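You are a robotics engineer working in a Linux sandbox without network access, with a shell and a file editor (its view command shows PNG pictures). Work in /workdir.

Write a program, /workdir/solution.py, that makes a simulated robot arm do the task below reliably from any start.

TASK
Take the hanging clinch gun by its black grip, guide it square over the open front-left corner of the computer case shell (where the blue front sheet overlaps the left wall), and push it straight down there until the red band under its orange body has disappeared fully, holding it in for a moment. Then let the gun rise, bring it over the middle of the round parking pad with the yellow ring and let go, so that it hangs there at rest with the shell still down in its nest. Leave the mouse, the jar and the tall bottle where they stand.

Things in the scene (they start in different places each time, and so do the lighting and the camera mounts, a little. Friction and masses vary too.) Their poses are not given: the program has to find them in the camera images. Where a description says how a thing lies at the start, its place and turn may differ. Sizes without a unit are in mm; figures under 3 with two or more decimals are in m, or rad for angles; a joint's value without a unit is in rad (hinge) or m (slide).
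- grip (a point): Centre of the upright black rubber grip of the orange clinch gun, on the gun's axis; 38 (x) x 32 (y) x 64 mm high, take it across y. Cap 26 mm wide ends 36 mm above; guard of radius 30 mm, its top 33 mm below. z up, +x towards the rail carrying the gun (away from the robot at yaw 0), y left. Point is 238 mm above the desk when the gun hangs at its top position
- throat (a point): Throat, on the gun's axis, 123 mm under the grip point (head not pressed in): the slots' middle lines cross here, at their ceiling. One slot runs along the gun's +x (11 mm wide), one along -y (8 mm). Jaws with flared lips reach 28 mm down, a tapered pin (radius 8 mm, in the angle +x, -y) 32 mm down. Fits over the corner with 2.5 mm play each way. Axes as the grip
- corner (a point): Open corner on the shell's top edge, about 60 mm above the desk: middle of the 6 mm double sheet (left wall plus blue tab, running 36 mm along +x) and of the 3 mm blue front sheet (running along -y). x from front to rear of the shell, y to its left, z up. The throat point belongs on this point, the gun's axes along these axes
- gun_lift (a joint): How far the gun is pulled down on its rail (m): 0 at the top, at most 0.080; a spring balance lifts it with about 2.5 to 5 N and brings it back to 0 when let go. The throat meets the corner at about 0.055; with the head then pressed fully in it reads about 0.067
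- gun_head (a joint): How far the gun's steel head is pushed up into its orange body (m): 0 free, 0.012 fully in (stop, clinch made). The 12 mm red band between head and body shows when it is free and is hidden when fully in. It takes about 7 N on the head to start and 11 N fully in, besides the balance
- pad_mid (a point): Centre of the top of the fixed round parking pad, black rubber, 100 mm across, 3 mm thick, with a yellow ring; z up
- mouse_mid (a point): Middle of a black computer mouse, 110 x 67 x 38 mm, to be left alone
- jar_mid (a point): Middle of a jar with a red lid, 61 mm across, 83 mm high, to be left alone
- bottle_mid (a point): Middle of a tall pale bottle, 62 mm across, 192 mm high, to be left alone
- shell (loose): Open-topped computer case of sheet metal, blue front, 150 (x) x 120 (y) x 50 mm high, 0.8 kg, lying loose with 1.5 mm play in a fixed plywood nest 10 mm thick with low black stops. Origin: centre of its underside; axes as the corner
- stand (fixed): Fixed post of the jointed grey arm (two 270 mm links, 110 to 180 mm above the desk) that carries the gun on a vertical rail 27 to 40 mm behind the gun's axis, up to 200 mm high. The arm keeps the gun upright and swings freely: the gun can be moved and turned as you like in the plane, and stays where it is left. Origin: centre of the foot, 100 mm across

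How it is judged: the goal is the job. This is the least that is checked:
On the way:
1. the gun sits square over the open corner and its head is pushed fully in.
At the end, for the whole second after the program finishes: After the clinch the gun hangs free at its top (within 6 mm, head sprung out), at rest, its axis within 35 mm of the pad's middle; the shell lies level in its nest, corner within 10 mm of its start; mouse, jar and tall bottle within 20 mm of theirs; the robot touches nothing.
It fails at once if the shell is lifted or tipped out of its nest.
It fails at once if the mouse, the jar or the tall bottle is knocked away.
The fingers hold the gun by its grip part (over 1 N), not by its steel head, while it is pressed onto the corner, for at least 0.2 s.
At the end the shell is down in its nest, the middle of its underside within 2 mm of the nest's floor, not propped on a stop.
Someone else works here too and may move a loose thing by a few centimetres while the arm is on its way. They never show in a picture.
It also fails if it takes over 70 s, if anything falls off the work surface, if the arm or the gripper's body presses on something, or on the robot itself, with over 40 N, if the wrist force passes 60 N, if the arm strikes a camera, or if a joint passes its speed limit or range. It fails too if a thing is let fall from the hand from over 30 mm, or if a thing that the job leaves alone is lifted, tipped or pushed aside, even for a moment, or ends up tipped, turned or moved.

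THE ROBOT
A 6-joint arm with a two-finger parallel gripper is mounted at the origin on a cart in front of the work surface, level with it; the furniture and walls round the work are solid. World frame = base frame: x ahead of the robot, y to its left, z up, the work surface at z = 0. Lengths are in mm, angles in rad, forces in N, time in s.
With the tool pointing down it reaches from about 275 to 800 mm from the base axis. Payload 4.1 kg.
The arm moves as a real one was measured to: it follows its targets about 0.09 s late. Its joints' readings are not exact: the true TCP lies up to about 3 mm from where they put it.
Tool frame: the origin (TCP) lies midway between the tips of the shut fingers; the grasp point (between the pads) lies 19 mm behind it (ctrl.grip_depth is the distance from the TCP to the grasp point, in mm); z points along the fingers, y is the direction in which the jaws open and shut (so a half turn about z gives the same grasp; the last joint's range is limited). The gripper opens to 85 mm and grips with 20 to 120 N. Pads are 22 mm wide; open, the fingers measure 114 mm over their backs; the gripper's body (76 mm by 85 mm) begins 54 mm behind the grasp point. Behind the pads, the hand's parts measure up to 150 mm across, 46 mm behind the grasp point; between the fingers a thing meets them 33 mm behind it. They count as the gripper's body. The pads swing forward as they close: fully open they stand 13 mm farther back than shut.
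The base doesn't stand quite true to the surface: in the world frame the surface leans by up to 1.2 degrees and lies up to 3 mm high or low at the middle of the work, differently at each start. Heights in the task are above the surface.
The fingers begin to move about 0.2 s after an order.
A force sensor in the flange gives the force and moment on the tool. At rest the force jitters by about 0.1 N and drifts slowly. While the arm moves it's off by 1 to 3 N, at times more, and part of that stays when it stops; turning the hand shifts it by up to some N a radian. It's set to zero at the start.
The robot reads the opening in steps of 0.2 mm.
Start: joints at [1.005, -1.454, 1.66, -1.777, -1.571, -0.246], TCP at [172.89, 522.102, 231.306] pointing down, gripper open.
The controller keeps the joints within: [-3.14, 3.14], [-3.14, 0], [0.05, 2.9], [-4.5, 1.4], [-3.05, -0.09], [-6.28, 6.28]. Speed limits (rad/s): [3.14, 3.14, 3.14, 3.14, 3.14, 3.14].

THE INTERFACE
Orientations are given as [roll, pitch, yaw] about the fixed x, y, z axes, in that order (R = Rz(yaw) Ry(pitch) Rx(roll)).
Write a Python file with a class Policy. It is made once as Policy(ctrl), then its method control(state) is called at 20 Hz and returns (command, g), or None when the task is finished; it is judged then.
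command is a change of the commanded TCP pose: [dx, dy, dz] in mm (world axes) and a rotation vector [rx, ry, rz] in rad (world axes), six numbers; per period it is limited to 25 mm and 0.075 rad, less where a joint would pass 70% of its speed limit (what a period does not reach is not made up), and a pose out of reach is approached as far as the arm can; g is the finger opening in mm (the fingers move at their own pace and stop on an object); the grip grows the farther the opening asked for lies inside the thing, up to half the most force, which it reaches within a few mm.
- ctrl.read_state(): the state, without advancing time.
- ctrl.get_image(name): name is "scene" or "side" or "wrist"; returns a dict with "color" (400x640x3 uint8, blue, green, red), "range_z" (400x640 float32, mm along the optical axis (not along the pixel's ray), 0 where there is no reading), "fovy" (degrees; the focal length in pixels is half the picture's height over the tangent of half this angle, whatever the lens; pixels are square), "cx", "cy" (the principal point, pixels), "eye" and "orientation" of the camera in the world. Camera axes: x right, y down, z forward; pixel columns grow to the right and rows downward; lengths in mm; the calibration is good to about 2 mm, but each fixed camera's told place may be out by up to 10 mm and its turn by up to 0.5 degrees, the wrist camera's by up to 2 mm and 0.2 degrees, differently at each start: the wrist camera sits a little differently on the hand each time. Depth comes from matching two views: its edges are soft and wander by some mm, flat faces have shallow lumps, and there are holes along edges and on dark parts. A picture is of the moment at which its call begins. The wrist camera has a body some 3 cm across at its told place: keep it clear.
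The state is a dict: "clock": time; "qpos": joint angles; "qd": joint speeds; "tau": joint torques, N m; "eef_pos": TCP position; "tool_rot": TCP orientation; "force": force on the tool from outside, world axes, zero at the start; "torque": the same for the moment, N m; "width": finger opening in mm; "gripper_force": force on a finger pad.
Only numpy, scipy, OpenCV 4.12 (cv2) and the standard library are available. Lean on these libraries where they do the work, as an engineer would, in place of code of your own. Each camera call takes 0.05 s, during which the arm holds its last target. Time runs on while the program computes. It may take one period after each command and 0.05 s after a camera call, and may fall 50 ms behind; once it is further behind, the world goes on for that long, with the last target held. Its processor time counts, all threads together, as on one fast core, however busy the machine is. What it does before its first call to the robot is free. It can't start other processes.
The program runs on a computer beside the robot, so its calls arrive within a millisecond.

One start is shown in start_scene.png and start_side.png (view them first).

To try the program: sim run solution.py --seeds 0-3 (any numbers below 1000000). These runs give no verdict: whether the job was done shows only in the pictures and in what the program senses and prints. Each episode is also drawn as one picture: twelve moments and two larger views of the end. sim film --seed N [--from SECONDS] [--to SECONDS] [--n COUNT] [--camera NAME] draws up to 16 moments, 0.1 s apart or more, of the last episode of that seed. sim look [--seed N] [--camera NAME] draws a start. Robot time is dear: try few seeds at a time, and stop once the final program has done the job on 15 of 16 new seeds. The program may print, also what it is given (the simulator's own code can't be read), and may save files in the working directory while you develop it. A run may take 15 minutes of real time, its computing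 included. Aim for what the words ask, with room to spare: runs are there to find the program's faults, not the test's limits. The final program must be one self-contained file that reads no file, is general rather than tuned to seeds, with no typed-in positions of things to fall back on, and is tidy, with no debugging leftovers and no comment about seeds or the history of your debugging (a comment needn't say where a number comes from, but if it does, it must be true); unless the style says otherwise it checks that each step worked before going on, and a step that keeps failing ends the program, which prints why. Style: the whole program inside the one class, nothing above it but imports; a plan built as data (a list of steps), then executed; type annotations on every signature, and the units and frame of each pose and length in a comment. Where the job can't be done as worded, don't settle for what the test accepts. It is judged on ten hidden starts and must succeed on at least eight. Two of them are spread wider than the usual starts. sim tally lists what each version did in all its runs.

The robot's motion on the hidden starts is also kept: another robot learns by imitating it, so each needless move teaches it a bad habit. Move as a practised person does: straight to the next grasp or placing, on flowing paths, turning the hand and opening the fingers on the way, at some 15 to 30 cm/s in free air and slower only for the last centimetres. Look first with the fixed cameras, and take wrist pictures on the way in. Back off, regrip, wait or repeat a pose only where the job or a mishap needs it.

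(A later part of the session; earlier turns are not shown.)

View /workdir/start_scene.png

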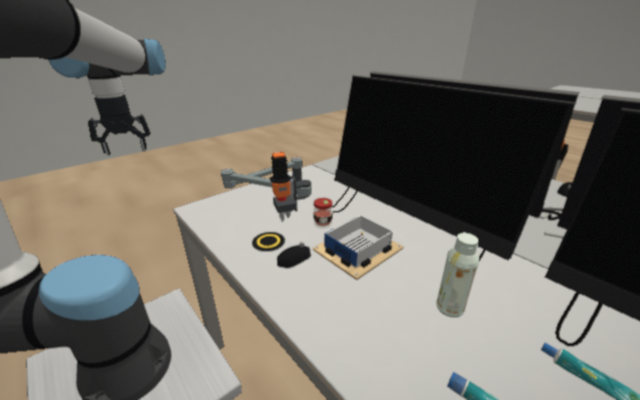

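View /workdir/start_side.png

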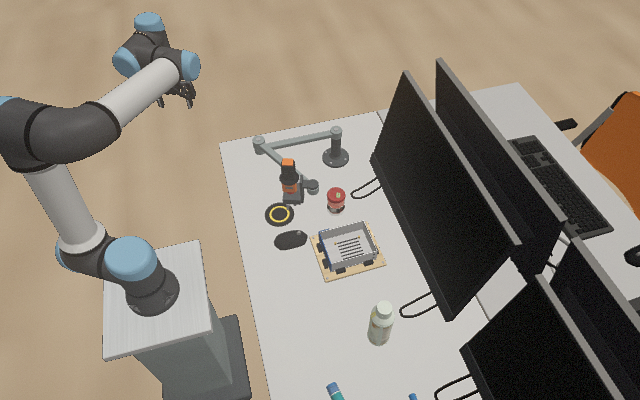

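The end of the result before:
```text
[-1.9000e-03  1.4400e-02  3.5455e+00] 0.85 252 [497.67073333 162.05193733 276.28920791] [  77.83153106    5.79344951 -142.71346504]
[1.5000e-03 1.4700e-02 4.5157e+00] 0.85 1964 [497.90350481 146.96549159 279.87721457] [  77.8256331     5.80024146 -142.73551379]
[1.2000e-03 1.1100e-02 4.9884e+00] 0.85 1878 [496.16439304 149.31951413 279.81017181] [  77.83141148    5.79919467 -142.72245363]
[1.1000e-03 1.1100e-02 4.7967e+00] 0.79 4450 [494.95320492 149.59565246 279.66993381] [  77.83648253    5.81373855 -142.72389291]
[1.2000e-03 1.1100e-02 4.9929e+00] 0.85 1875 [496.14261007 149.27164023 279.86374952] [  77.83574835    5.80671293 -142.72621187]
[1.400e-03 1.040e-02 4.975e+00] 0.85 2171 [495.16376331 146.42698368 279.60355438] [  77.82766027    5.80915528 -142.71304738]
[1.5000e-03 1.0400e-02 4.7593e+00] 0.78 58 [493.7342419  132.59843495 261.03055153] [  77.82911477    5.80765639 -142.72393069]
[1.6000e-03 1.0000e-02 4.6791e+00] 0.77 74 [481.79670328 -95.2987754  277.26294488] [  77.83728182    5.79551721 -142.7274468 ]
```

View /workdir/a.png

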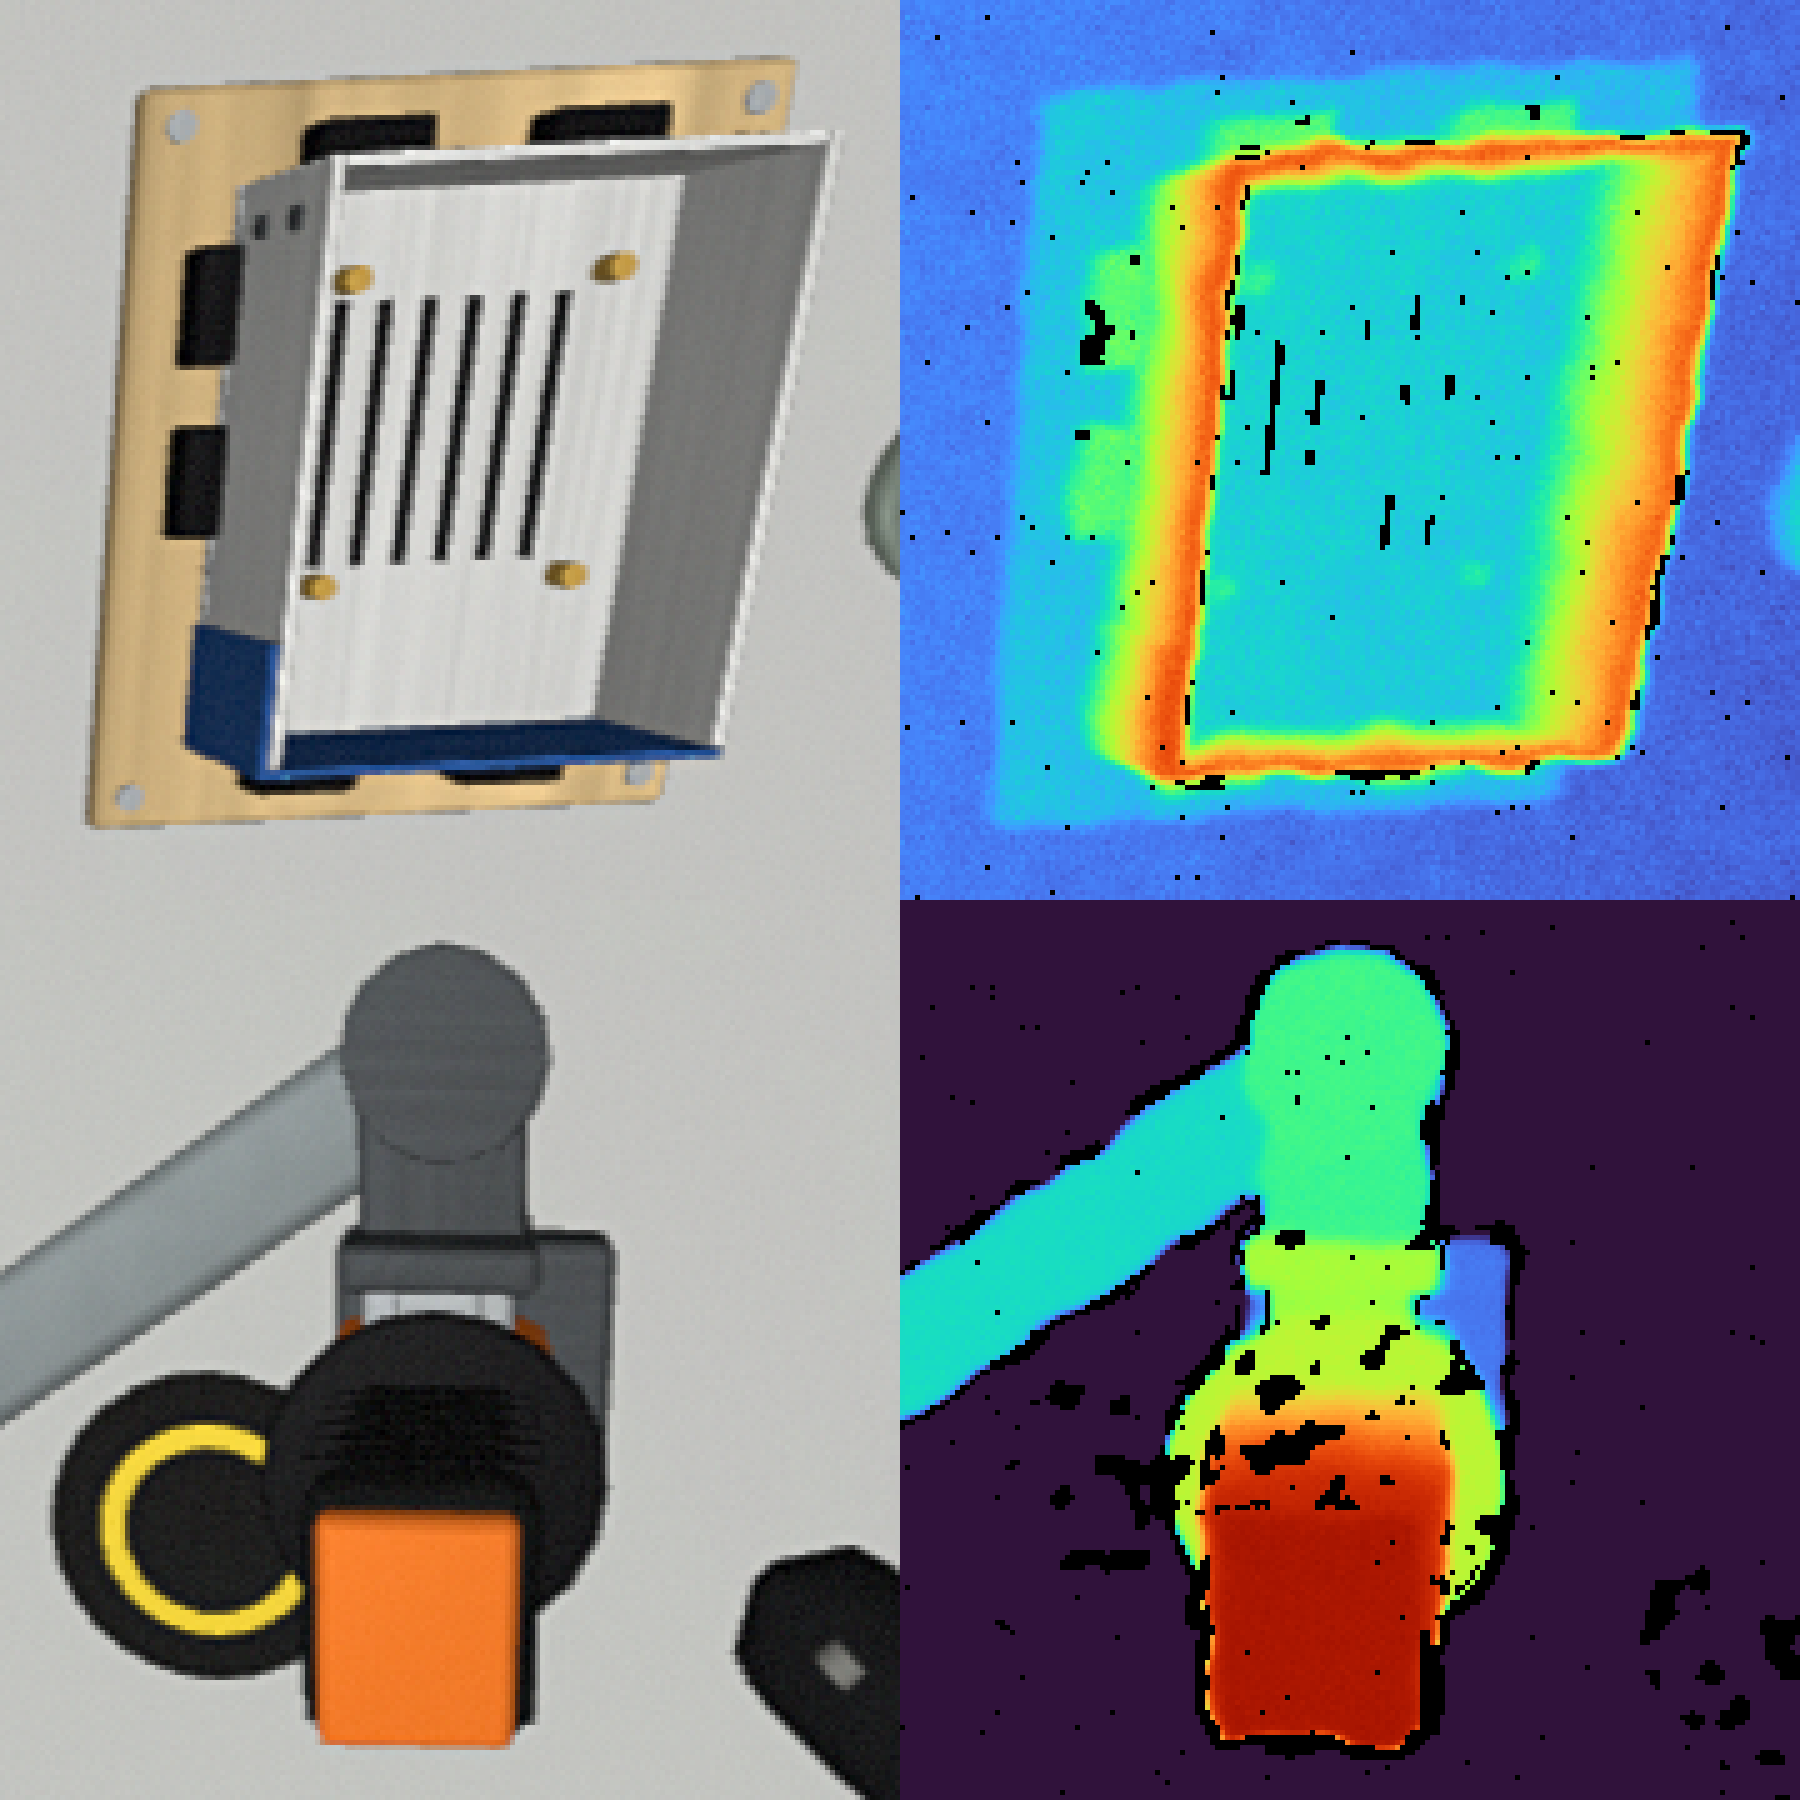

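```bash
cd /workdir; cat >> u.py <<'E'
def plane(im):
  P=cloud(im);hsv=cv2.cvtColor(im['color'],cv2.COLOR_BGR2HSV).astype(int);H,S,V=hsv.transpose(2,0,1)
  ok=(im['range_z']>0);z=P[...,2]
  m=ok&(abs(z)<30)&(S<40)&(V>60)&(P[...,0]>330); Q=P[m]
  for t in(30,8,4,2,2):
     A=np.c_[Q[:,:2],np.ones(len(Q))];c=np.linalg.lstsq(A,Q[:,2],rcond=None)[0]; r=Q[:,2]-A@c; Q=Q[abs(r)<t]
  return c
def rect(im,c,h,o,yaw,xr,yr,res):
  X,Y=np.meshgrid(np.arange(*xr,res),np.arange(*yr,res)[::-1])
  x=o[0]+np.cos(yaw)*X-np.sin(yaw)*Y; y=o[1]+np.sin(yaw)*X+np.cos(yaw)*Y
  uv=proj(im,np.stack([x,y,c[0]*x+c[1]*y+c[2]+h],-1)).astype('f4')
  return cv2.remap(im['color'],uv[...,0],uv[...,1],cv2.INTER_CUBIC)
E
python3 -c "
from u import *
L=pickle.load(open('d/w0.pkl','rb'))
I=[]
for i in (1,5,6,7):
  im=L[i][1];c=plane(im)
  I.append(np.clip(rect(im,c,60,(494,-72),0.2,(-20,180),(-150,30),.22)*1.5,0,255).astype('u1'))
cv2.imwrite('a.png',np.vstack([np.hstack(I[:2]),np.hstack(I[2:])]))
im=L[1][1];c=plane(im);P=cloud(im);h=P[...,2]-P[...,:2]@c[:2]-c[2]
for v,u in((104,299),(135,299),(150,299),(160,325),(220,293),(180,325),(35,450),(100,520)): print(P[v,u].round(1),h[v-1:v+2,u-1:u+2].mean())
"
```

View /workdir/a.png

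```text
[567.3 152.8 187.1] 180.20836987667545
[541.2 150.6 185.5] 178.9020116884238
[531.2 148.9 206.7] 199.4396706247226
[514.6 122.8 145.7] 138.12293298789146
[497.5 146.8 279.9] 273.3561439307535
[508.9 124.8 210.6] 204.82440070452014
[671.  -28.2  15.8] 10.697132342321915
[ 602.  -143.5   15.4] 13.191803406820265
```

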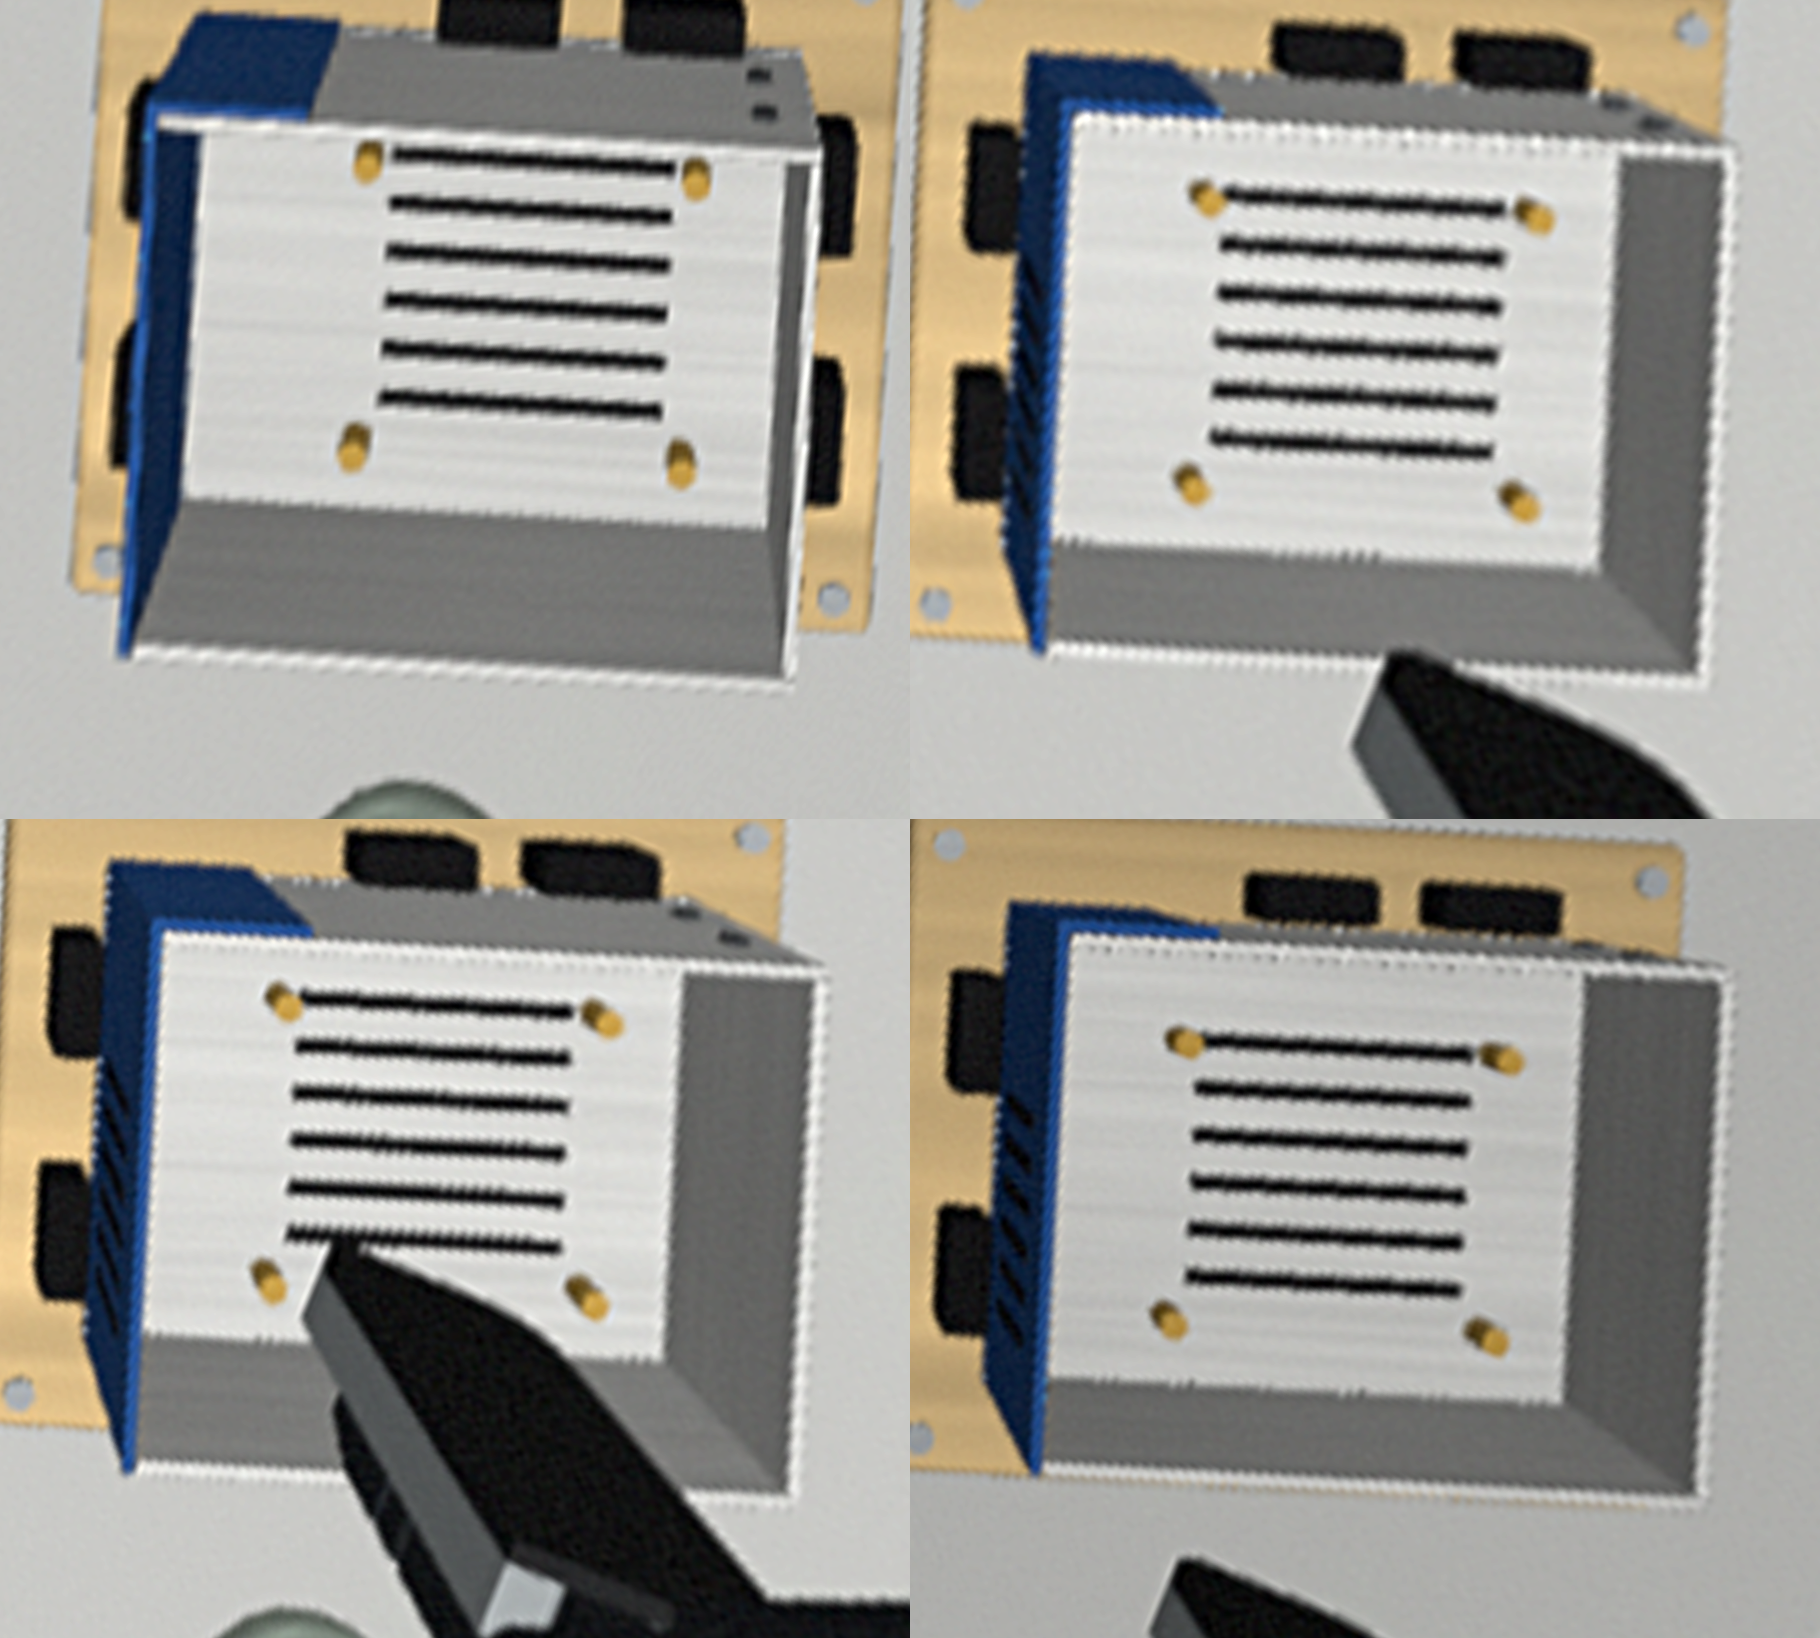

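```bash
cd /workdir; cat > solution.py <<'E'
from types import SimpleNamespace
from typing import Any, Callable, Generator, Optional

import cv2
import numpy as np
from scipy.ndimage import gaussian_filter1d
from scipy.spatial import cKDTree
from scipy.spatial.transform import Rotation


class Policy:
    """Clinch the shell's open corner with the hanging gun, then park the gun over the pad.

    Lengths are in mm, angles in rad, forces in N and times in s. The frames are:
      world  the robot's base frame.
      desk   x and y are the world x and y of a point's foot on the leaning desk, and h is its
             height along the desk's normal. A "place" is [x, y, yaw] in this frame.
      own    a thing's own x and y axes, laid on the desk at its place.
    A "plane" is [a, b, c] of the desk's surface z = a x + b y + c in the world frame.
    A hand "pose" is the TCP's [x, y, h, yaw] in the desk frame, followed by the plane it refers to.
    The hand's motion is a sum of overlapping smooth strokes, so that corners are rounded and
    corrections from the wrist camera blend in on the way.
    """

    Motion = Generator[None, None, Optional[str]]  # yields once a period; returns a fault or None

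    PERIOD = 0.05

    # Gun: heights above the desk at its top position, and lengths in its own frame (mm).
    GRIP_H = 238.0
    CAP_H = 274.0
    HUB_H = 180.0  # top of the joint that carries the rail
    HUB_X = 70.0
    GRIP_WIDTH = 32.0
    CAP_SIZE = (32.0, 26.0)

    # Shell: heights above the desk, and lengths in its own frame with the origin at the corner (mm).
    RIM_H = 60.0
    SHEET = 3.0
    SHELL_MID = (73.5, -60.0)
    SHELL_SIZE = (150.0, 120.0)

    # Pad: height above the desk and middle radius of its yellow ring (mm).
    PAD_H = 3.0
    RING_RADIUS = 32.0

    # How far the gun is pulled down on its rail (mm).
    CARRY_LIFT = 3.0  # just off the top stop
    PIN_LIFT = 23.0  # the pin's tip is level with the rim
    SEAT_LIFT = 55.0  # the throat meets the corner
    FULL_LIFT = 67.0  # the head is fully in

    # Hand (mm).
    HOVER_H = 305.0  # TCP above the desk, fingers clear of the cap
    GRASP_ABOVE_GRIP = 12.0  # along the gun's axis; keeps the cap off the palm
    READY_OPENING = 64.0
    SHUT_OPENING = 20.0

    # Speeds (mm/s, rad/s).
    FREE_SPEED = 290.0
    CARRY_SPEED = 220.0
    TURN_SPEED = 1.2

    # Forces (N).
    PRESS_FORCE = 24.0  # well over the head's spring plus the balance
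    BUMP_FORCE = 20.0

    AREA = (250.0, 800.0, -450.0, 500.0)  # part of the desk that is searched: x from, to, y from, to (mm)

    def __init__(self, ctrl: Any) -> None:
        self.ctrl = ctrl
        # Each step: name, action, number of tries, and what to do after a failed try.
        self.plan = [
            ("survey the desk", self.survey, 3, None),
            ("reach for the grip", self.reach, 3, self.withdraw),
            ("carry the gun to the corner", self.carry_to_corner, 3, None),
            ("clinch the corner", self.clinch, 4, self.rise_and_realign),
            ("carry the gun to the pad", self.carry_to_pad, 3, None),
            ("let go", self.let_go, 2, self.regrip_and_park),
        ]
        self.state = ctrl.read_state()
        self.pose = np.r_[self.state["eef_pos"], self.state["tool_rot"][2], 0.0, 0.0, 0.0]
        self.goal = self.pose.copy()  # the pose at which all strokes under way will end
        self.strokes: list = []
        self.opening = float(self.state["width"])  # mm
        self.plane = np.zeros(3)
        self.gun = self.corner = None  # places (desk frame)
        self.pad = None  # [x, y] (desk frame, mm)
        self.pad_seen_close = False
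        self.in_hand = np.zeros(2)  # the gun's axis from the TCP (gun's own frame, mm)
        self.top_h = self.GRIP_H + self.GRASP_ABOVE_GRIP - ctrl.grip_depth  # TCP with the gun at its top (desk h, mm)
        self.obstacles = np.empty((0, 3))  # points (desk frame, mm)
        self.runner = self.execute()

    # ------------------------------------------------------------------ execution

    def control(self, state: dict) -> Optional[tuple]:
        self.state = state
        if next(self.runner, "finished") == "finished":
            return None
        position, rotation = self.world_pose(self.pose)
        self.strokes = [stroke for stroke in self.strokes if stroke]
        for stroke in self.strokes:
            self.pose = self.pose + stroke.pop(0)
        new_position, new_rotation = self.world_pose(self.pose)
        return np.r_[new_position - position, (new_rotation * rotation.inv()).as_rotvec()], self.opening

    def execute(self) -> Motion:
        for name, action, tries, recover in self.plan:
            for attempt in range(1, tries + 1):
                fault = yield from action()
                if fault is None:
                    break
                print(f"{name}, try {attempt}: {fault}")
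                self.halt()
                if recover is not None:
                    yield from recover()
            else:
                print(f"Giving up: could not {name}.")
                return fault
        print("Corner clinched and gun parked.")
        return None
#STEPS
E
echo
```

```bash
cd /workdir; sed -i '/^#STEPS/d' solution.py; cat >> solution.py <<'E'

    # ------------------------------------------------------------------ steps

    def survey(self) -> Motion:
        """Find the gun, the shell and, if it shows, the pad with the fixed cameras."""
        views = [self.look("side"), self.look("scene")]
        self.plane = np.mean([view.plane for view in views], axis=0)
        self.gun, self.corner = self.rough_gun(views), self.rough_corner(views)
        for view in views:
            self.note_pad(view)
        yield
        if self.gun is None:
            return "the gun is not in sight"
        return "the shell is not in sight" if self.corner is None else None

    def reach(self) -> Motion:
        """Arc over the gun, correct from the wrist camera on the way, sink round the grip and close."""
        self.move_across(self.gun, self.FREE_SPEED, self.plane)
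        self.move_to_height(self.HOVER_H, 110.0)
        self.opening = self.READY_OPENING
        for distance in (90.0, 8.0):
            yield from self.until_within(distance)
            view = self.look("wrist")
            gun = self.rough_gun([view])
            cap = None if gun is None else self.fine_cap(view, gun)
            if cap is not None:
                self.gun = np.r_[cap[:2], gun[2]]
                self.move_across(self.gun, self.FREE_SPEED, view.plane)
            yield
            self.note_pad(view)
        if cap is None:
            return "the wrist camera does not see the cap"
        yield from self.until_within(8.0)
        force = self.state["force"].copy()
        self.top_h = self.GRIP_H + self.GRASP_ABOVE_GRIP - self.ctrl.grip_depth
        self.move_to_height(self.top_h, 170.0)
        while any(self.strokes):
            if np.linalg.norm(self.state["force"] - force) > self.BUMP_FORCE:
                return "the hand bumped into something"
            if self.pose[2] - self.top_h < 8.0:
                self.opening = self.SHUT_OPENING
            yield
        self.note_obstacles([self.look("side"), self.look("scene")])
        return (yield from self.await_grip())

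    def carry_to_corner(self) -> Motion:
        """Carry the gun to the corner, measuring gun and shell in the same wrist picture on the way."""
        self.move_to_height(self.top_h - self.CARRY_LIFT, 20.0)
        self.carry(self.corner)
        faults = []
        for distance in (110.0, 45.0):
            yield from self.until_within(distance)
            faults.append((yield from self.align()))
        yield from self.until_within(6.0)
        if not self.holding():
            return "the grip slipped out of the fingers"
        return faults[-1] if all(faults) else None

    def clinch(self) -> Motion:
        """Push straight down, yielding to the lips' guidance, until the head meets its stop; hold."""
        rest = self.state["force"].copy()
        speed = 0.0
        while True:
            lift = self.top_h - self.hand()[2]
            force = self.state["force"] - rest
            if force[2] > self.PRESS_FORCE or lift > self.FULL_LIFT + 5.0:
                break
            if lift < self.SEAT_LIFT - 4.0 and force[2] > 0.5 * self.PRESS_FORCE:
                return f"the jaws caught {self.SEAT_LIFT - lift:.0f} mm short of the seat"
            limit = np.interp(self.top_h - self.pose[2],
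                              [self.PIN_LIFT - 8.0, self.PIN_LIFT, self.SEAT_LIFT, self.FULL_LIFT - 1.0],
                              [70.0, 40.0, 40.0, 6.0])
            speed = min(speed + 12.0, limit)
            side = force[:2] - np.clip(force[:2], -4.0, 4.0)
            give = np.clip(0.04 * side, -0.4, 0.4) * (lift > self.PIN_LIFT)
            self.add_stroke(np.r_[give, -speed * self.PERIOD, np.zeros(4)], self.PERIOD)
            yield
        yield from self.wait(0.3)
        view = self.look("wrist")
        cap = self.fine_cap(view, self.held_gun(self.hand()))
        yield from self.wait(0.3)
        if cap is None or not self.holding():
            return "the gun is no longer seen in the fingers"
        lift, push = self.CAP_H - cap[2], self.state["force"][2] - rest[2]
        print(f"Pressed with {push:.0f} N, the gun {lift:.1f} mm down.")
        if abs(lift - self.FULL_LIFT) > 3.0 or push < 0.7 * self.PRESS_FORCE:
            return "the head is not fully in on the corner"
        self.top_h = self.hand()[2] + lift
        return None

    def carry_to_pad(self) -> Motion:
        """Let the gun rise off the corner and, once the pin is clear, swing on to the pad."""
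        yield from self.rise()
        if self.pad is None:
            for name in ("wrist", "side", "scene"):
                self.note_pad(self.look(name))
            if self.pad is None:
                return "the pad is not in sight"
        self.carry(np.r_[self.pad, self.goal[3]])
        if not self.pad_seen_close:
            yield from self.until_within(110.0)
            self.note_pad(self.look("wrist"))
            self.move_across(self.hand_place(np.r_[self.pad, self.goal[3]]), self.CARRY_SPEED)
        yield from self.until_within(1.0)
        return None if self.holding() else "the grip slipped out of the fingers"

    def let_go(self) -> Motion:
        """Open, lift the fingers clear, and check that the gun hangs at its top over the pad."""
        self.opening = self.READY_OPENING
        for _ in range(30):
            if self.state["width"] > self.GRIP_WIDTH + 10.0:
                break
            yield
        else:
            return "the fingers do not open"
        self.move_to_height(self.HOVER_H, 170.0)
        yield from self.settle()
        view = self.look("wrist")
        gun = self.rough_gun([view])
        cap = None if gun is None else self.fine_cap(view, gun)
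        if cap is None:
            return "the wrist camera does not see the cap"
        self.gun = np.r_[cap[:2], gun[2]]
        off, lift = np.linalg.norm(cap[:2] - self.pad), self.CAP_H - cap[2]
        print(f"The gun hangs {off:.1f} mm from the pad's middle, {lift:.1f} mm down.")
        return None if off < 20.0 and lift < 5.0 else "the gun is not at its top over the pad"

    # ------------------------------------------------------------------ recoveries

    def withdraw(self) -> Motion:
        """Open, rise clear of the gun and find it again with the fixed cameras."""
        self.opening = 85.0
        yield from self.wait(0.5)
        self.move_to_height(self.HOVER_H, 170.0)
        yield from self.settle()
        gun = self.rough_gun([self.look("side"), self.look("scene")])
        if gun is not None:
            self.gun = gun

    def rise_and_realign(self) -> Motion:
        """Lift the gun off the shell and measure the two again."""
        yield from self.rise()
        yield from self.settle()
        yield from self.align()
        yield from self.settle()

    def regrip_and_park(self) -> Motion:
        """Take the gun again and bring it back over the pad."""
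        if (yield from self.reach()) is None:
            self.in_hand = np.zeros(2)
            yield from self.carry_to_pad()

    # ------------------------------------------------------------------ parts of steps

    def await_grip(self) -> Motion:
        for _ in range(30):
            if self.holding() and self.state["gripper_force"] > 25.0:
                return None
            yield
        return f"the fingers stopped at {self.state['width']:.0f} mm, not on the grip"

    def holding(self) -> bool:
        return abs(self.state["width"] - self.GRIP_WIDTH) < 3.0 and self.state["gripper_force"] > 5.0

    def align(self) -> Motion:
        """Steer the held gun onto the corner; camera errors cancel as one picture shows both."""
        hand = self.hand()
        view = self.look("wrist")
        cap = self.fine_cap(view, self.held_gun(hand))
        corner = self.fine_corner(view, self.corner)
        if cap is None:
            return "the wrist camera does not see the cap"
        if corner is None:
            return "the wrist camera does not see the shell's rim"
        self.in_hand = (cap[:2] - hand[:2]) @ self.turn(hand[3])
        self.top_h = hand[2] + self.CAP_H - cap[2]
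        self.corner = corner
        self.move_across(self.hand_place(corner), self.CARRY_SPEED)
        yield
        self.note_pad(view)
        return None

    def rise(self) -> Motion:
        """Start the gun up its rail, and return as soon as the pin is well above the rim."""
        self.move_to_height(self.top_h - self.CARRY_LIFT, 110.0)
        while any(self.strokes) and self.top_h - self.hand()[2] > self.PIN_LIFT - 5.0:
            yield

    def carry(self, target: np.ndarray) -> None:
        """Start the held gun towards a place, bowing the path only as far as obstacles demand."""
        start = self.held_gun(self.goal)
        line = target - start
        across = np.array([-line[1], line[0], 0.0]) / max(np.linalg.norm(line[:2]), 1.0)
        share = np.linspace(0.0, 1.0, 25)[:, None]
        bows = sorted(np.arange(-150.0, 151.0, 15.0), key=abs)
        rooms = np.array([self.room(start + share * line + 4 * share * (1 - share) * bow * across) for bow in bows])
        bow = bows[int(np.argmax(rooms >= min(20.0, rooms.max() - 2.0)))]
        self.move_across(self.hand_place(target), self.CARRY_SPEED, bow=bow * across[:2])

    def room(self, path: np.ndarray) -> float:
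        """Least gap (mm) between obstacles and the gun's head or hub along a row of places."""
        ahead = np.c_[np.cos(path[:, 2]), np.sin(path[:, 2])]
        right = np.c_[ahead[:, 1], -ahead[:, 0]]
        tall = self.obstacles[self.obstacles[:, 2] > 95.0]
        gaps = [np.inf]
        for points, centres, radius in ((self.obstacles, path[:, :2] + 10.0 * (ahead + right), 40.0),
                                        (tall, path[:, :2] + self.HUB_X * ahead, 30.0)):
            if len(points):
                gaps.append(cKDTree(points[:, :2]).query(centres)[0].min() - radius)
        return min(gaps)

    # ------------------------------------------------------------------ motion

    def add_stroke(self, change: np.ndarray, duration: float, bow: Optional[np.ndarray] = None) -> None:
        """Lay a smooth change of pose over the motion under way; bow is its sideways swing (desk x, y, mm)."""
        count = max(1, round(duration / self.PERIOD))
        middle = (np.arange(count) + 0.5) * self.PERIOD
        ramp = np.minimum(np.minimum(middle, middle[::-1]) / min(0.4, count * self.PERIOD / 2), 1.0)
        share = np.r_[0.0, np.cumsum(1.0 - np.cos(np.pi * ramp))]
        share /= share[-1]
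        path = np.outer(share, change)
        if bow is not None:
            path[:, :2] += np.outer(4 * share * (1 - share), bow)
        self.strokes.append(list(np.diff(path, axis=0)))
        self.goal = self.goal + change

    @staticmethod
    def duration(distance: float, speed: float) -> float:
        """Time (s) for a stroke whose ramps take 0.4 s each at most."""
        cruise = distance / speed
        return cruise + 0.4 if cruise > 0.4 else max(0.25, 2 * np.sqrt(0.4 * cruise))

    def move_across(self, place: np.ndarray, speed: float, plane: Optional[np.ndarray] = None,
                    bow: Optional[np.ndarray] = None) -> None:
        """Head the TCP for a place at its present height, and square the hand to a plane if given."""
        change = np.r_[place[:2], self.goal[2], place[2], self.goal[4:] if plane is None else plane] - self.goal
        distance = np.linalg.norm(change[:2]) + (0.0 if bow is None else np.linalg.norm(bow))
        under_way = max(map(len, self.strokes), default=0) * self.PERIOD
        self.add_stroke(change, max(self.duration(distance, speed), self.duration(abs(change[3]), self.TURN_SPEED),
                                    min(under_way, 0.5)), bow)

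    def move_to_height(self, height: float, speed: float) -> None:
        """Head the TCP for a height (desk h, mm)."""
        change = height - self.goal[2]
        self.add_stroke(np.r_[0.0, 0.0, change, np.zeros(4)], self.duration(abs(change), speed))

    def halt(self) -> None:
        self.strokes = []
        self.goal = self.pose.copy()

    def until_within(self, distance: float) -> Motion:
        """Wait until the hand is within a distance (mm, in the desk's plane) of its goal, and nearly turned."""
        while any(self.strokes) and (np.linalg.norm(self.goal[:2] - self.pose[:2]) > distance
                                     or abs(self.goal[3] - self.pose[3]) > 0.01 * distance):
            yield

    def settle(self) -> Motion:
        while any(self.strokes):
            yield
        yield from self.wait(0.1)

    def wait(self, seconds: float) -> Motion:
        for _ in range(round(seconds / self.PERIOD)):
            yield

    # ------------------------------------------------------------------ geometry

    @staticmethod
    def turn(yaw: float) -> np.ndarray:
        return np.array([[np.cos(yaw), -np.sin(yaw)], [np.sin(yaw), np.cos(yaw)]])

    @staticmethod
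    def normal(plane: np.ndarray) -> np.ndarray:
        return np.array([-plane[0], -plane[1], 1.0]) / np.sqrt(1.0 + plane[:2] @ plane[:2])

    def to_world(self, xy: np.ndarray, height: float, plane: np.ndarray) -> np.ndarray:
        foot = np.concatenate([xy, (xy @ plane[:2] + plane[2])[..., None]], axis=-1)
        return foot + height * self.normal(plane)

    def to_desk(self, points: np.ndarray, plane: np.ndarray) -> np.ndarray:
        normal = self.normal(plane).astype(points.dtype)
        height = (points @ normal - float(plane[2]) * normal[2])[..., None]
        return np.concatenate([points[..., :2] - height * normal[:2], height], axis=-1)

    def world_pose(self, pose: np.ndarray) -> tuple:
        """TCP position (world, mm) and rotation, the fingers pointing square at the desk."""
        lean = Rotation.from_rotvec(np.cross([0.0, 0.0, 1.0], self.normal(pose[4:])))
        return self.to_world(pose[:2], pose[2], pose[4:]), lean * Rotation.from_euler("xyz", [np.pi, 0.0, pose[3]])

    def hand(self) -> np.ndarray:
        """The TCP's measured [x, y, h, yaw] (desk frame)."""
        state = self.ctrl.read_state()
        return np.r_[self.to_desk(np.asarray(state["eef_pos"], float), self.pose[4:]), state["tool_rot"][2]]

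    def held_gun(self, hand: np.ndarray) -> np.ndarray:
        """The held gun's place for a hand pose."""
        return np.r_[hand[:2] + self.turn(hand[3]) @ self.in_hand, hand[3]]

    def hand_place(self, gun: np.ndarray) -> np.ndarray:
        """The TCP's place that puts the held gun at a place."""
        return np.r_[gun[:2] - self.turn(gun[2]) @ self.in_hand, gun[2]]

    # ------------------------------------------------------------------ vision

    def look(self, name: str) -> SimpleNamespace:
        """Take a picture, fit the desk in it and turn its depth into points (desk frame, mm)."""
        image = self.ctrl.get_image(name)
        view = SimpleNamespace(
            close=name == "wrist", color=image["color"], eye=np.asarray(image["eye"], float),
            axes=Rotation.from_euler("xyz", image["orientation"]).as_matrix(),
            focal=image["color"].shape[0] / 2 / np.tan(np.radians(image["fovy"]) / 2),
            centre=np.array([image["cx"], image["cy"]]))
        step = 2 if view.close else 1
        depth = image["range_z"][::step, ::step]
        rows, columns = np.indices(depth.shape) * step
        rays = np.dstack([(columns - view.centre[0]) / view.focal, (rows - view.centre[1]) / view.focal,
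                          np.ones(depth.shape)]).astype(np.float32)
        points = (rays * depth[..., None]) @ view.axes.T.astype(np.float32) + view.eye.astype(np.float32)
        x, y, z = points.transpose(2, 0, 1)
        view.valid = (depth > 0) & (x > self.AREA[0]) & (x < self.AREA[1]) & (y > self.AREA[2]) & (y < self.AREA[3])
        view.hue, view.saturation, view.value = cv2.split(
            cv2.cvtColor(np.ascontiguousarray(view.color[::step, ::step]), cv2.COLOR_BGR2HSV))
        desk = points[view.valid & (np.abs(z) < 25.0) & (view.saturation < 60) & (view.value > 50)][::3]
        view.plane = self.fit_plane(desk.astype(float), 1.5 if view.close else 6.0)
        view.points = self.to_desk(points, view.plane)
        view.height = view.points[..., 2]
        return view

    def fit_plane(self, points: np.ndarray, tolerance: float) -> np.ndarray:
        """Plane through world points, leaving out those that end up beyond a tolerance (mm)."""
        plane = self.plane
        terms = np.c_[points[:, :2], np.ones(len(points))]
        keep = np.ones(len(points), bool)
        for limit in tolerance * np.array([4.0, 2.0, 1.0, 1.0, 1.0]):
            if keep.sum() < 300:
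                break
            plane = np.linalg.lstsq(terms[keep], points[keep, 2], rcond=None)[0]
            keep = np.abs(terms @ plane - points[:, 2]) < limit
        return plane

    def rectify(self, view: SimpleNamespace, place: np.ndarray, height: float,
                xs: np.ndarray, ys: np.ndarray) -> np.ndarray:
        """The picture's colours on a grid (rows xs, columns ys; mm from a place, along its axes) at a height."""
        grid = np.dstack(np.meshgrid(xs, ys, indexing="ij")) @ self.turn(place[2]).T + place[:2]
        rays = (self.to_world(grid, height, view.plane) - view.eye) @ view.axes
        pixels = (rays[..., :2] / rays[..., 2:] * view.focal + view.centre).astype(np.float32)
        return cv2.remap(view.color, pixels, None, cv2.INTER_LINEAR).astype(np.float32)

    @staticmethod
    def densest(points: np.ndarray, radius: float, least: int) -> Optional[np.ndarray]:
        """Middle [x, y] of the densest cluster of points, if it has enough of them."""
        if len(points) < least:
            return None
        tree = cKDTree(points[:, :2])
        seeds = points[::len(points) // 60 + 1, :2]
        seed = seeds[np.argmax(tree.query_ball_point(seeds, radius, return_length=True))]
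        members = points[tree.query_ball_point(seed, 1.5 * radius), :2]
        return members.mean(axis=0, dtype=float) if len(members) >= least else None

    @staticmethod
    def orange(view: SimpleNamespace) -> np.ndarray:
        return view.valid & (view.hue > 4) & (view.hue < 22) & (view.saturation > 70) & (view.value > 60)

    def rough_gun(self, views: list) -> Optional[np.ndarray]:
        """The gun's place: its orange cap, and the direction from there to the hub behind the rail."""
        caps, hubs = [], []
        for view in views:
            cap = self.densest(view.points[self.orange(view) & (np.abs(view.height - self.CAP_H) < 20.0)], 22.0, 12)
            if cap is None:
                continue
            caps.append(cap)
            level = view.points[view.valid & (np.abs(view.height - self.HUB_H) < 7.0)][:, :2] - cap
            hubs.append(level[np.abs(np.linalg.norm(level, axis=1) - self.HUB_X) < 24.0])
        hub = self.densest(np.vstack(hubs), 24.0, 15) if hubs else None
        return None if hub is None else np.r_[np.mean(caps, axis=0), np.arctan2(hub[1], hub[0])]

    def fine_cap(self, view: SimpleNamespace, gun: np.ndarray) -> Optional[np.ndarray]:
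        """Middle [x, y, h] of the cap's top (desk frame, mm), from its outline in a wrist picture."""
        near = np.linalg.norm(view.points[..., :2] - gun[:2], axis=-1) < 12.0
        heights = view.height[self.orange(view) & near & (view.height > self.CAP_H - 90.0)]
        if len(heights) < 20:
            return None
        height = float(np.median(heights))
        ticks = np.arange(-32.0, 32.0, 0.25)
        patch = self.rectify(view, gun, height, ticks, ticks)
        tint = patch[..., 2] - patch[..., 0]
        top = (tint > 0.7 * np.percentile(tint, 90)).astype(np.uint8)
        outlines = cv2.findContours(top, cv2.RETR_EXTERNAL, cv2.CHAIN_APPROX_SIMPLE)[0]
        if not outlines:
            return None
        (column, row), size, _ = cv2.minAreaRect(max(outlines, key=cv2.contourArea))
        if np.abs(0.25 * np.sort(size)[::-1] - self.CAP_SIZE).max() > 4.0:
            return None
        return np.r_[gun[:2] + self.turn(gun[2]) @ (ticks[0] + 0.25 * np.array([row, column])), height]

    def rough_corner(self, views: list) -> Optional[np.ndarray]:
        """The corner's place: the shell's outline laid over the points near rim height, blue end first."""
        cell, half = 4.0, 55
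        blue = np.vstack([view.points[view.valid & (view.hue > 98) & (view.hue < 125) & (view.saturation > 55)
                                      & (view.value > 30) & (view.height > 20.0) & (view.height < 70.0)]
                          for view in views])
        front = self.densest(blue, 60.0, 40)
        if front is None:
            return None
        rim = np.vstack([view.points[view.valid & (np.abs(view.height - 54.0) < 14.0)] for view in views])
        edges = (np.arange(2 * half + 2) - half - 0.5) * cell
        found = np.minimum(np.histogram2d(*(rim[:, :2] - front).T, bins=[edges, edges])[0], 2.0).astype(np.float32)
        grid = np.dstack(np.meshgrid(*[np.arange(-27, 28) * cell] * 2, indexing="ij"))
        best = (0.0, None, None)
        for yaw in np.radians(np.arange(-90.0, 90.0, 3.0)):
            off_rim = (np.abs(grid @ self.turn(yaw)) - (np.array(self.SHELL_SIZE) - self.SHEET) / 2).max(axis=-1)
            outline = np.exp(-(off_rim / 6.0) ** 2) * (off_rim < 15.0)
            _, score, _, (column, row) = cv2.minMaxLoc(cv2.filter2D(found, -1, np.float32(outline / outline.sum())))
            if score > best[0]:
                best = (score, front + (np.array([row, column]) - half) * cell, yaw)
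        score, middle, yaw = best
        if score < 0.5:
            return None
        if (middle - front) @ self.turn(yaw)[:, 0] < 0.0:
            yaw -= np.copysign(np.pi, yaw)
        return np.r_[middle - self.turn(yaw) @ self.SHELL_MID, yaw]

    def fine_corner(self, view: SimpleNamespace, corner: np.ndarray) -> Optional[np.ndarray]:
        """The corner's place, fitted to the edges where the walls' bright tops meet their dark faces."""
        for reach in (16.0, 4.0, 2.5):
            middle = corner[:2] + self.turn(corner[2]) @ self.SHELL_MID
            terms, misses = self.rim_edges(view, np.r_[middle, corner[2]], reach)
            keep = np.ones(len(misses), bool)
            for limit in np.array([0.5, 0.25, 0.25]) * reach:
                if (np.abs(terms[keep, :2]).sum(axis=0) < 5).any():
                    return None
                shift = np.linalg.lstsq(terms[keep], misses[keep], rcond=None)[0]
                keep = np.abs(terms @ shift - misses) < limit + 0.3
            yaw = corner[2] + shift[2]
            corner = np.r_[middle + self.turn(corner[2]) @ shift[:2] - self.turn(yaw) @ self.SHELL_MID, yaw]
        return corner if keep.sum() >= 18 else None

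    def rim_edges(self, view: SimpleNamespace, shell: np.ndarray, reach: float) -> tuple:
        """Offsets (mm, outwards) of the rim's edges from a guessed place of the shell's middle.

        Also returns, for each, how it depends on a shift [x, y, yaw] of the shell in its own frame.
        """
        terms, misses = [], []
        offsets = np.arange(-reach - 2.0, reach + 2.1, 0.25)
        eye = self.to_desk(view.eye, view.plane)
        for side, (out, half_depth, half_length) in enumerate(zip(
                ((1, 0), (0, 1), (-1, 0), (0, -1)), np.tile(self.SHELL_SIZE, 2) / 2, np.tile(self.SHELL_SIZE[::-1], 2) / 2)):
            wall = np.r_[shell[:2], shell[2] + side * np.pi / 2]
            outside = (eye[:2] - shell[:2]) @ self.turn(wall[2])[:, 0] - half_depth
            if abs(outside) < 0.08 * (eye[2] - self.RIM_H):
                continue  # seen edge-on: no face shows
            edge = half_depth - (0.0 if outside > 0 else self.SHEET)
            end = half_length - (42.0 if side == 1 else 8.0)  # the left wall is doubled by the tab
            along = np.arange(8.0 - half_length, end, 1.0)
            along = along[:len(along) // 8 * 8]
            strip = self.rectify(view, wall, self.RIM_H, edge + offsets, along)[..., 0]
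            profiles = strip.reshape(len(offsets), -1, 8).mean(axis=2)
            slopes = -np.sign(outside) * gaussian_filter1d(profiles, 2.0, axis=0, order=1)
            for slope, profile, station in zip(slopes.T, profiles.T, along.reshape(-1, 8).mean(axis=1)):
                peaks = 1 + np.flatnonzero((slope[1:-1] > slope[:-2]) & (slope[1:-1] >= slope[2:])
                                           & (slope[1:-1] > max(0.6, 0.3 * slope.max())))
                if len(peaks):
                    terms.append([*out, -station])
                    misses.append(offsets[peaks[np.argmin(np.abs(offsets[peaks]))]])
        return np.reshape(terms, (-1, 3)), np.array(misses)

    def note_pad(self, view: SimpleNamespace) -> None:
        """Look for the yellow ring; a wrist picture's find is not replaced by a fixed camera's."""
        if self.pad_seen_close:
            return
        cell = 4.0
        xs, ys = np.arange(*self.AREA[:2], cell), np.arange(*self.AREA[2:], cell)
        blue, green, red = cv2.split(self.rectify(view, np.zeros(3), self.PAD_H, xs, ys))
        yellow = (green - blue > 0.3 * green + 10.0) & (green > 0.7 * red)
        off_ring = np.abs(np.hypot(*np.mgrid[-12:13, -12:13]) * cell - self.RING_RADIUS)
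        ring, beside = off_ring < 3.0, (off_ring > 8.0) & (off_ring < 16.0)
        kernel = np.float32(ring / ring.sum() - 2.0 * beside / beside.sum())
        _, score, _, (column, row) = cv2.minMaxLoc(cv2.filter2D(np.float32(yellow), -1, kernel))
        if score > 0.4:
            self.pad, self.pad_seen_close = np.array([xs[row], ys[column]]), view.close

    def note_obstacles(self, views: list) -> None:
        """Keep the points of things that stand as high as the gun's jaws, below the jointed arm."""
        masks = [cv2.erode(np.uint8(view.valid & (view.height > 70.0) & (view.height < 106.0)), np.ones((3, 3)))
                 for view in views]
        points = np.vstack([view.points[mask > 0] for view, mask in zip(views, masks)])
        self.obstacles = points[np.linalg.norm(points[:, :2] - self.gun[:2], axis=1) > 60.0]
E
cat > off.py <<'E'
from u import *
import time
from solution import Policy
class C:
    grip_depth=18.7
    def __init__(s,d,st): s.d=d; s.st=st
    def read_state(s): return s.st
    def get_image(s,n): return s.d[n]
np.set_printoptions(precision=3,suppress=True,linewidth=200)
if __name__=='__main__':
  for k in range(6):
    d=pickle.load(open(f'd/p{k}.pkl','rb')); p=Policy(C(d,d['st'])); t=time.process_time(); list(p.survey()); t=time.process_time()-t
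    V=[p.look('side'),p.look('scene')]; p.note_obstacles(V)
    print(k,p.gun,p.corner,p.pad,round(t,3),[p.rough_gun([v]) for v in V],[p.rough_corner([v]) for v in V])
    print('   ',sorted(set(map(tuple,(p.obstacles[:,:2]//50*50).astype(int).tolist()))))
    if k==0: p0=p
  p=p0
  for st,im in pickle.load(open('d/w0.pkl','rb')):
    p.ctrl=C({'wrist':im},st); t=time.process_time(); v=p.look('wrist'); t1=time.process_time(); g=p.rough_gun([v]); c=p.fine_cap(v,g) if g is not None else None;t2=time.process_time()
    k=p.fine_corner(v,p.corner);t3=time.process_time(); p.pad=None;p.pad_seen_close=False;p.note_pad(v)
    print(g,c,k,p.pad,np.diff([t,t1,t2,t3,time.process_time()]))
E
OMP_NUM_THREADS=1 OPENBLAS_NUM_THREADS=1 python3 off.py
```

```text
0 [488.986 146.266   0.053] [502.055 -61.162   0.105] [418. 218.] 0.137 [array([486.712, 151.92 ,   0.069]), array([491.261, 140.611,   0.036])] [array([498.309, -55.917,   0.105]), array([500.587, -72.212,   0.157])]
    [(550, -350), (550, -300), (650, 0), (650, 50), (650, 350), (700, 0), (700, 50), (750, -450), (750, -400), (750, -350), (750, -300), (750, -250), (750, -200), (750, -150), (750, -100), (750, -50), (750, 0), (750, 50), (750, 100), (750, 150), (750, 200), (750, 250)]
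1 [463.483 166.888  -0.155] [ 412.144 -108.052   -0.052] [482. 266.] 0.124 [array([468.495, 170.203,  -0.127]), array([458.472, 163.573,  -0.201])] [None, array([ 414.647, -113.511,   -0.052])]
    [(500, -400), (500, -350), (550, -400), (600, 350), (650, 0), (650, 50), (650, 350), (700, 50), (750, -450), (750, -350), (750, -300), (750, -250), (750, -200), (750, -150), (750, -100), (750, -50), (750, 0), (750, 50), (750, 100), (750, 150), (750, 200), (750, 250)]
2 [391.92  243.768  -0.391] [ 420.32  -121.976    0.105] [462. 238.] 0.117 [array([392.596, 245.462,  -0.371]), array([391.243, 242.074,  -0.415])] [None, array([ 420.528, -123.471,    0.105])]
    [(550, -350), (550, -300), (600, -350), (600, -300), (600, 50), (600, 400), (650, 50), (650, 100), (750, -450), (750, -350), (750, -300), (750, -250), (750, -200), (750, -150), (750, -100), (750, -50), (750, 0), (750, 50), (750, 100), (750, 150), (750, 200), (750, 250)]
3 [527.576  91.196   0.371] [517.454 -81.778   0.   ] [414. 290.] 0.118 [array([525.344,  91.635,   0.411]), array([529.808,  90.756,   0.241])] [None, array([520.578, -79.976,  -0.052])]
    [(550, -350), (600, -400), (600, -350), (600, 300), (600, 350), (650, 0), (650, 50), (650, 300), (700, 50), (750, -450), (750, -350), (750, -300), (750, -250), (750, -200), (750, -150), (750, -100), (750, -50), (750, 0), (750, 50), (750, 100), (750, 150), (750, 200), (750, 250)]
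4 [435.874  96.423  -0.211] [457.725 -84.114   0.105] [502. 234.] 0.12 [array([436.233, 103.781,  -0.199]), array([435.515,  89.065,  -0.215])] [None, array([457.727, -85.022,   0.105])]
    [(500, -350), (550, -400), (550, -350), (650, 50), (650, 100), (650, 250), (650, 300), (700, 50), (700, 100), (750, -450), (750, -350), (750, -300), (750, -250), (750, -200), (750, -150), (750, -100), (750, -50), (750, 0), (750, 50), (750, 100), (750, 150), (750, 200), (750, 250)]
5 [388.6   203.747  -0.197] [423.164  78.067  -0.262] [462. 226.] 0.119 [array([386.463, 208.17 ,  -0.173]), array([390.738, 199.324,  -0.221])] [None, array([427.931,  76.975,  -0.314])]
    [(550, -350), (600, -350), (600, -300), (600, 400), (650, 50), (650, 100), (700, 50), (700, 100), (750, -450), (750, -350), (750, -300), (750, -250), (750, -200), (750, -150), (750, -100), (750, -50), (750, 0), (750, 50), (750, 100), (750, 150), (750, 200), (750, 250)]
[498.597 165.914  -0.053] None None [418. 222.] [0.006 0.007 0.005 0.004]
[498.055 150.798   0.074] [497.173 150.858 273.438] [506.057 -63.522   0.145] [418. 218.] [0.006 0.008 0.009 0.004]
[496.975 152.314   0.094] [497.772 152.377 273.444] [508.138 -61.815   0.146] [418. 222.] [0.006 0.007 0.01  0.005]
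[496.037 152.52    0.503] [497.511 152.443 273.398] [508.364 -61.57    0.142] [418. 222.] [0.006 0.007 0.01  0.005]
[496.912 152.199   0.094] [497.694 152.43  273.447] None [418. 222.] [0.006 0.007 0.007 0.005]
[495.874 149.927   0.074] [496.816 150.749 273.396] [507.098 -62.932   0.146] [418. 222.] [0.007 0.007 0.009 0.005]
None None [507.125 -62.929   0.145] [418. 222.] [0.007 0.    0.01  0.005]
None None [506.524 -63.407   0.145] [418. 218.] [0.007 0.    0.009 0.004]
```

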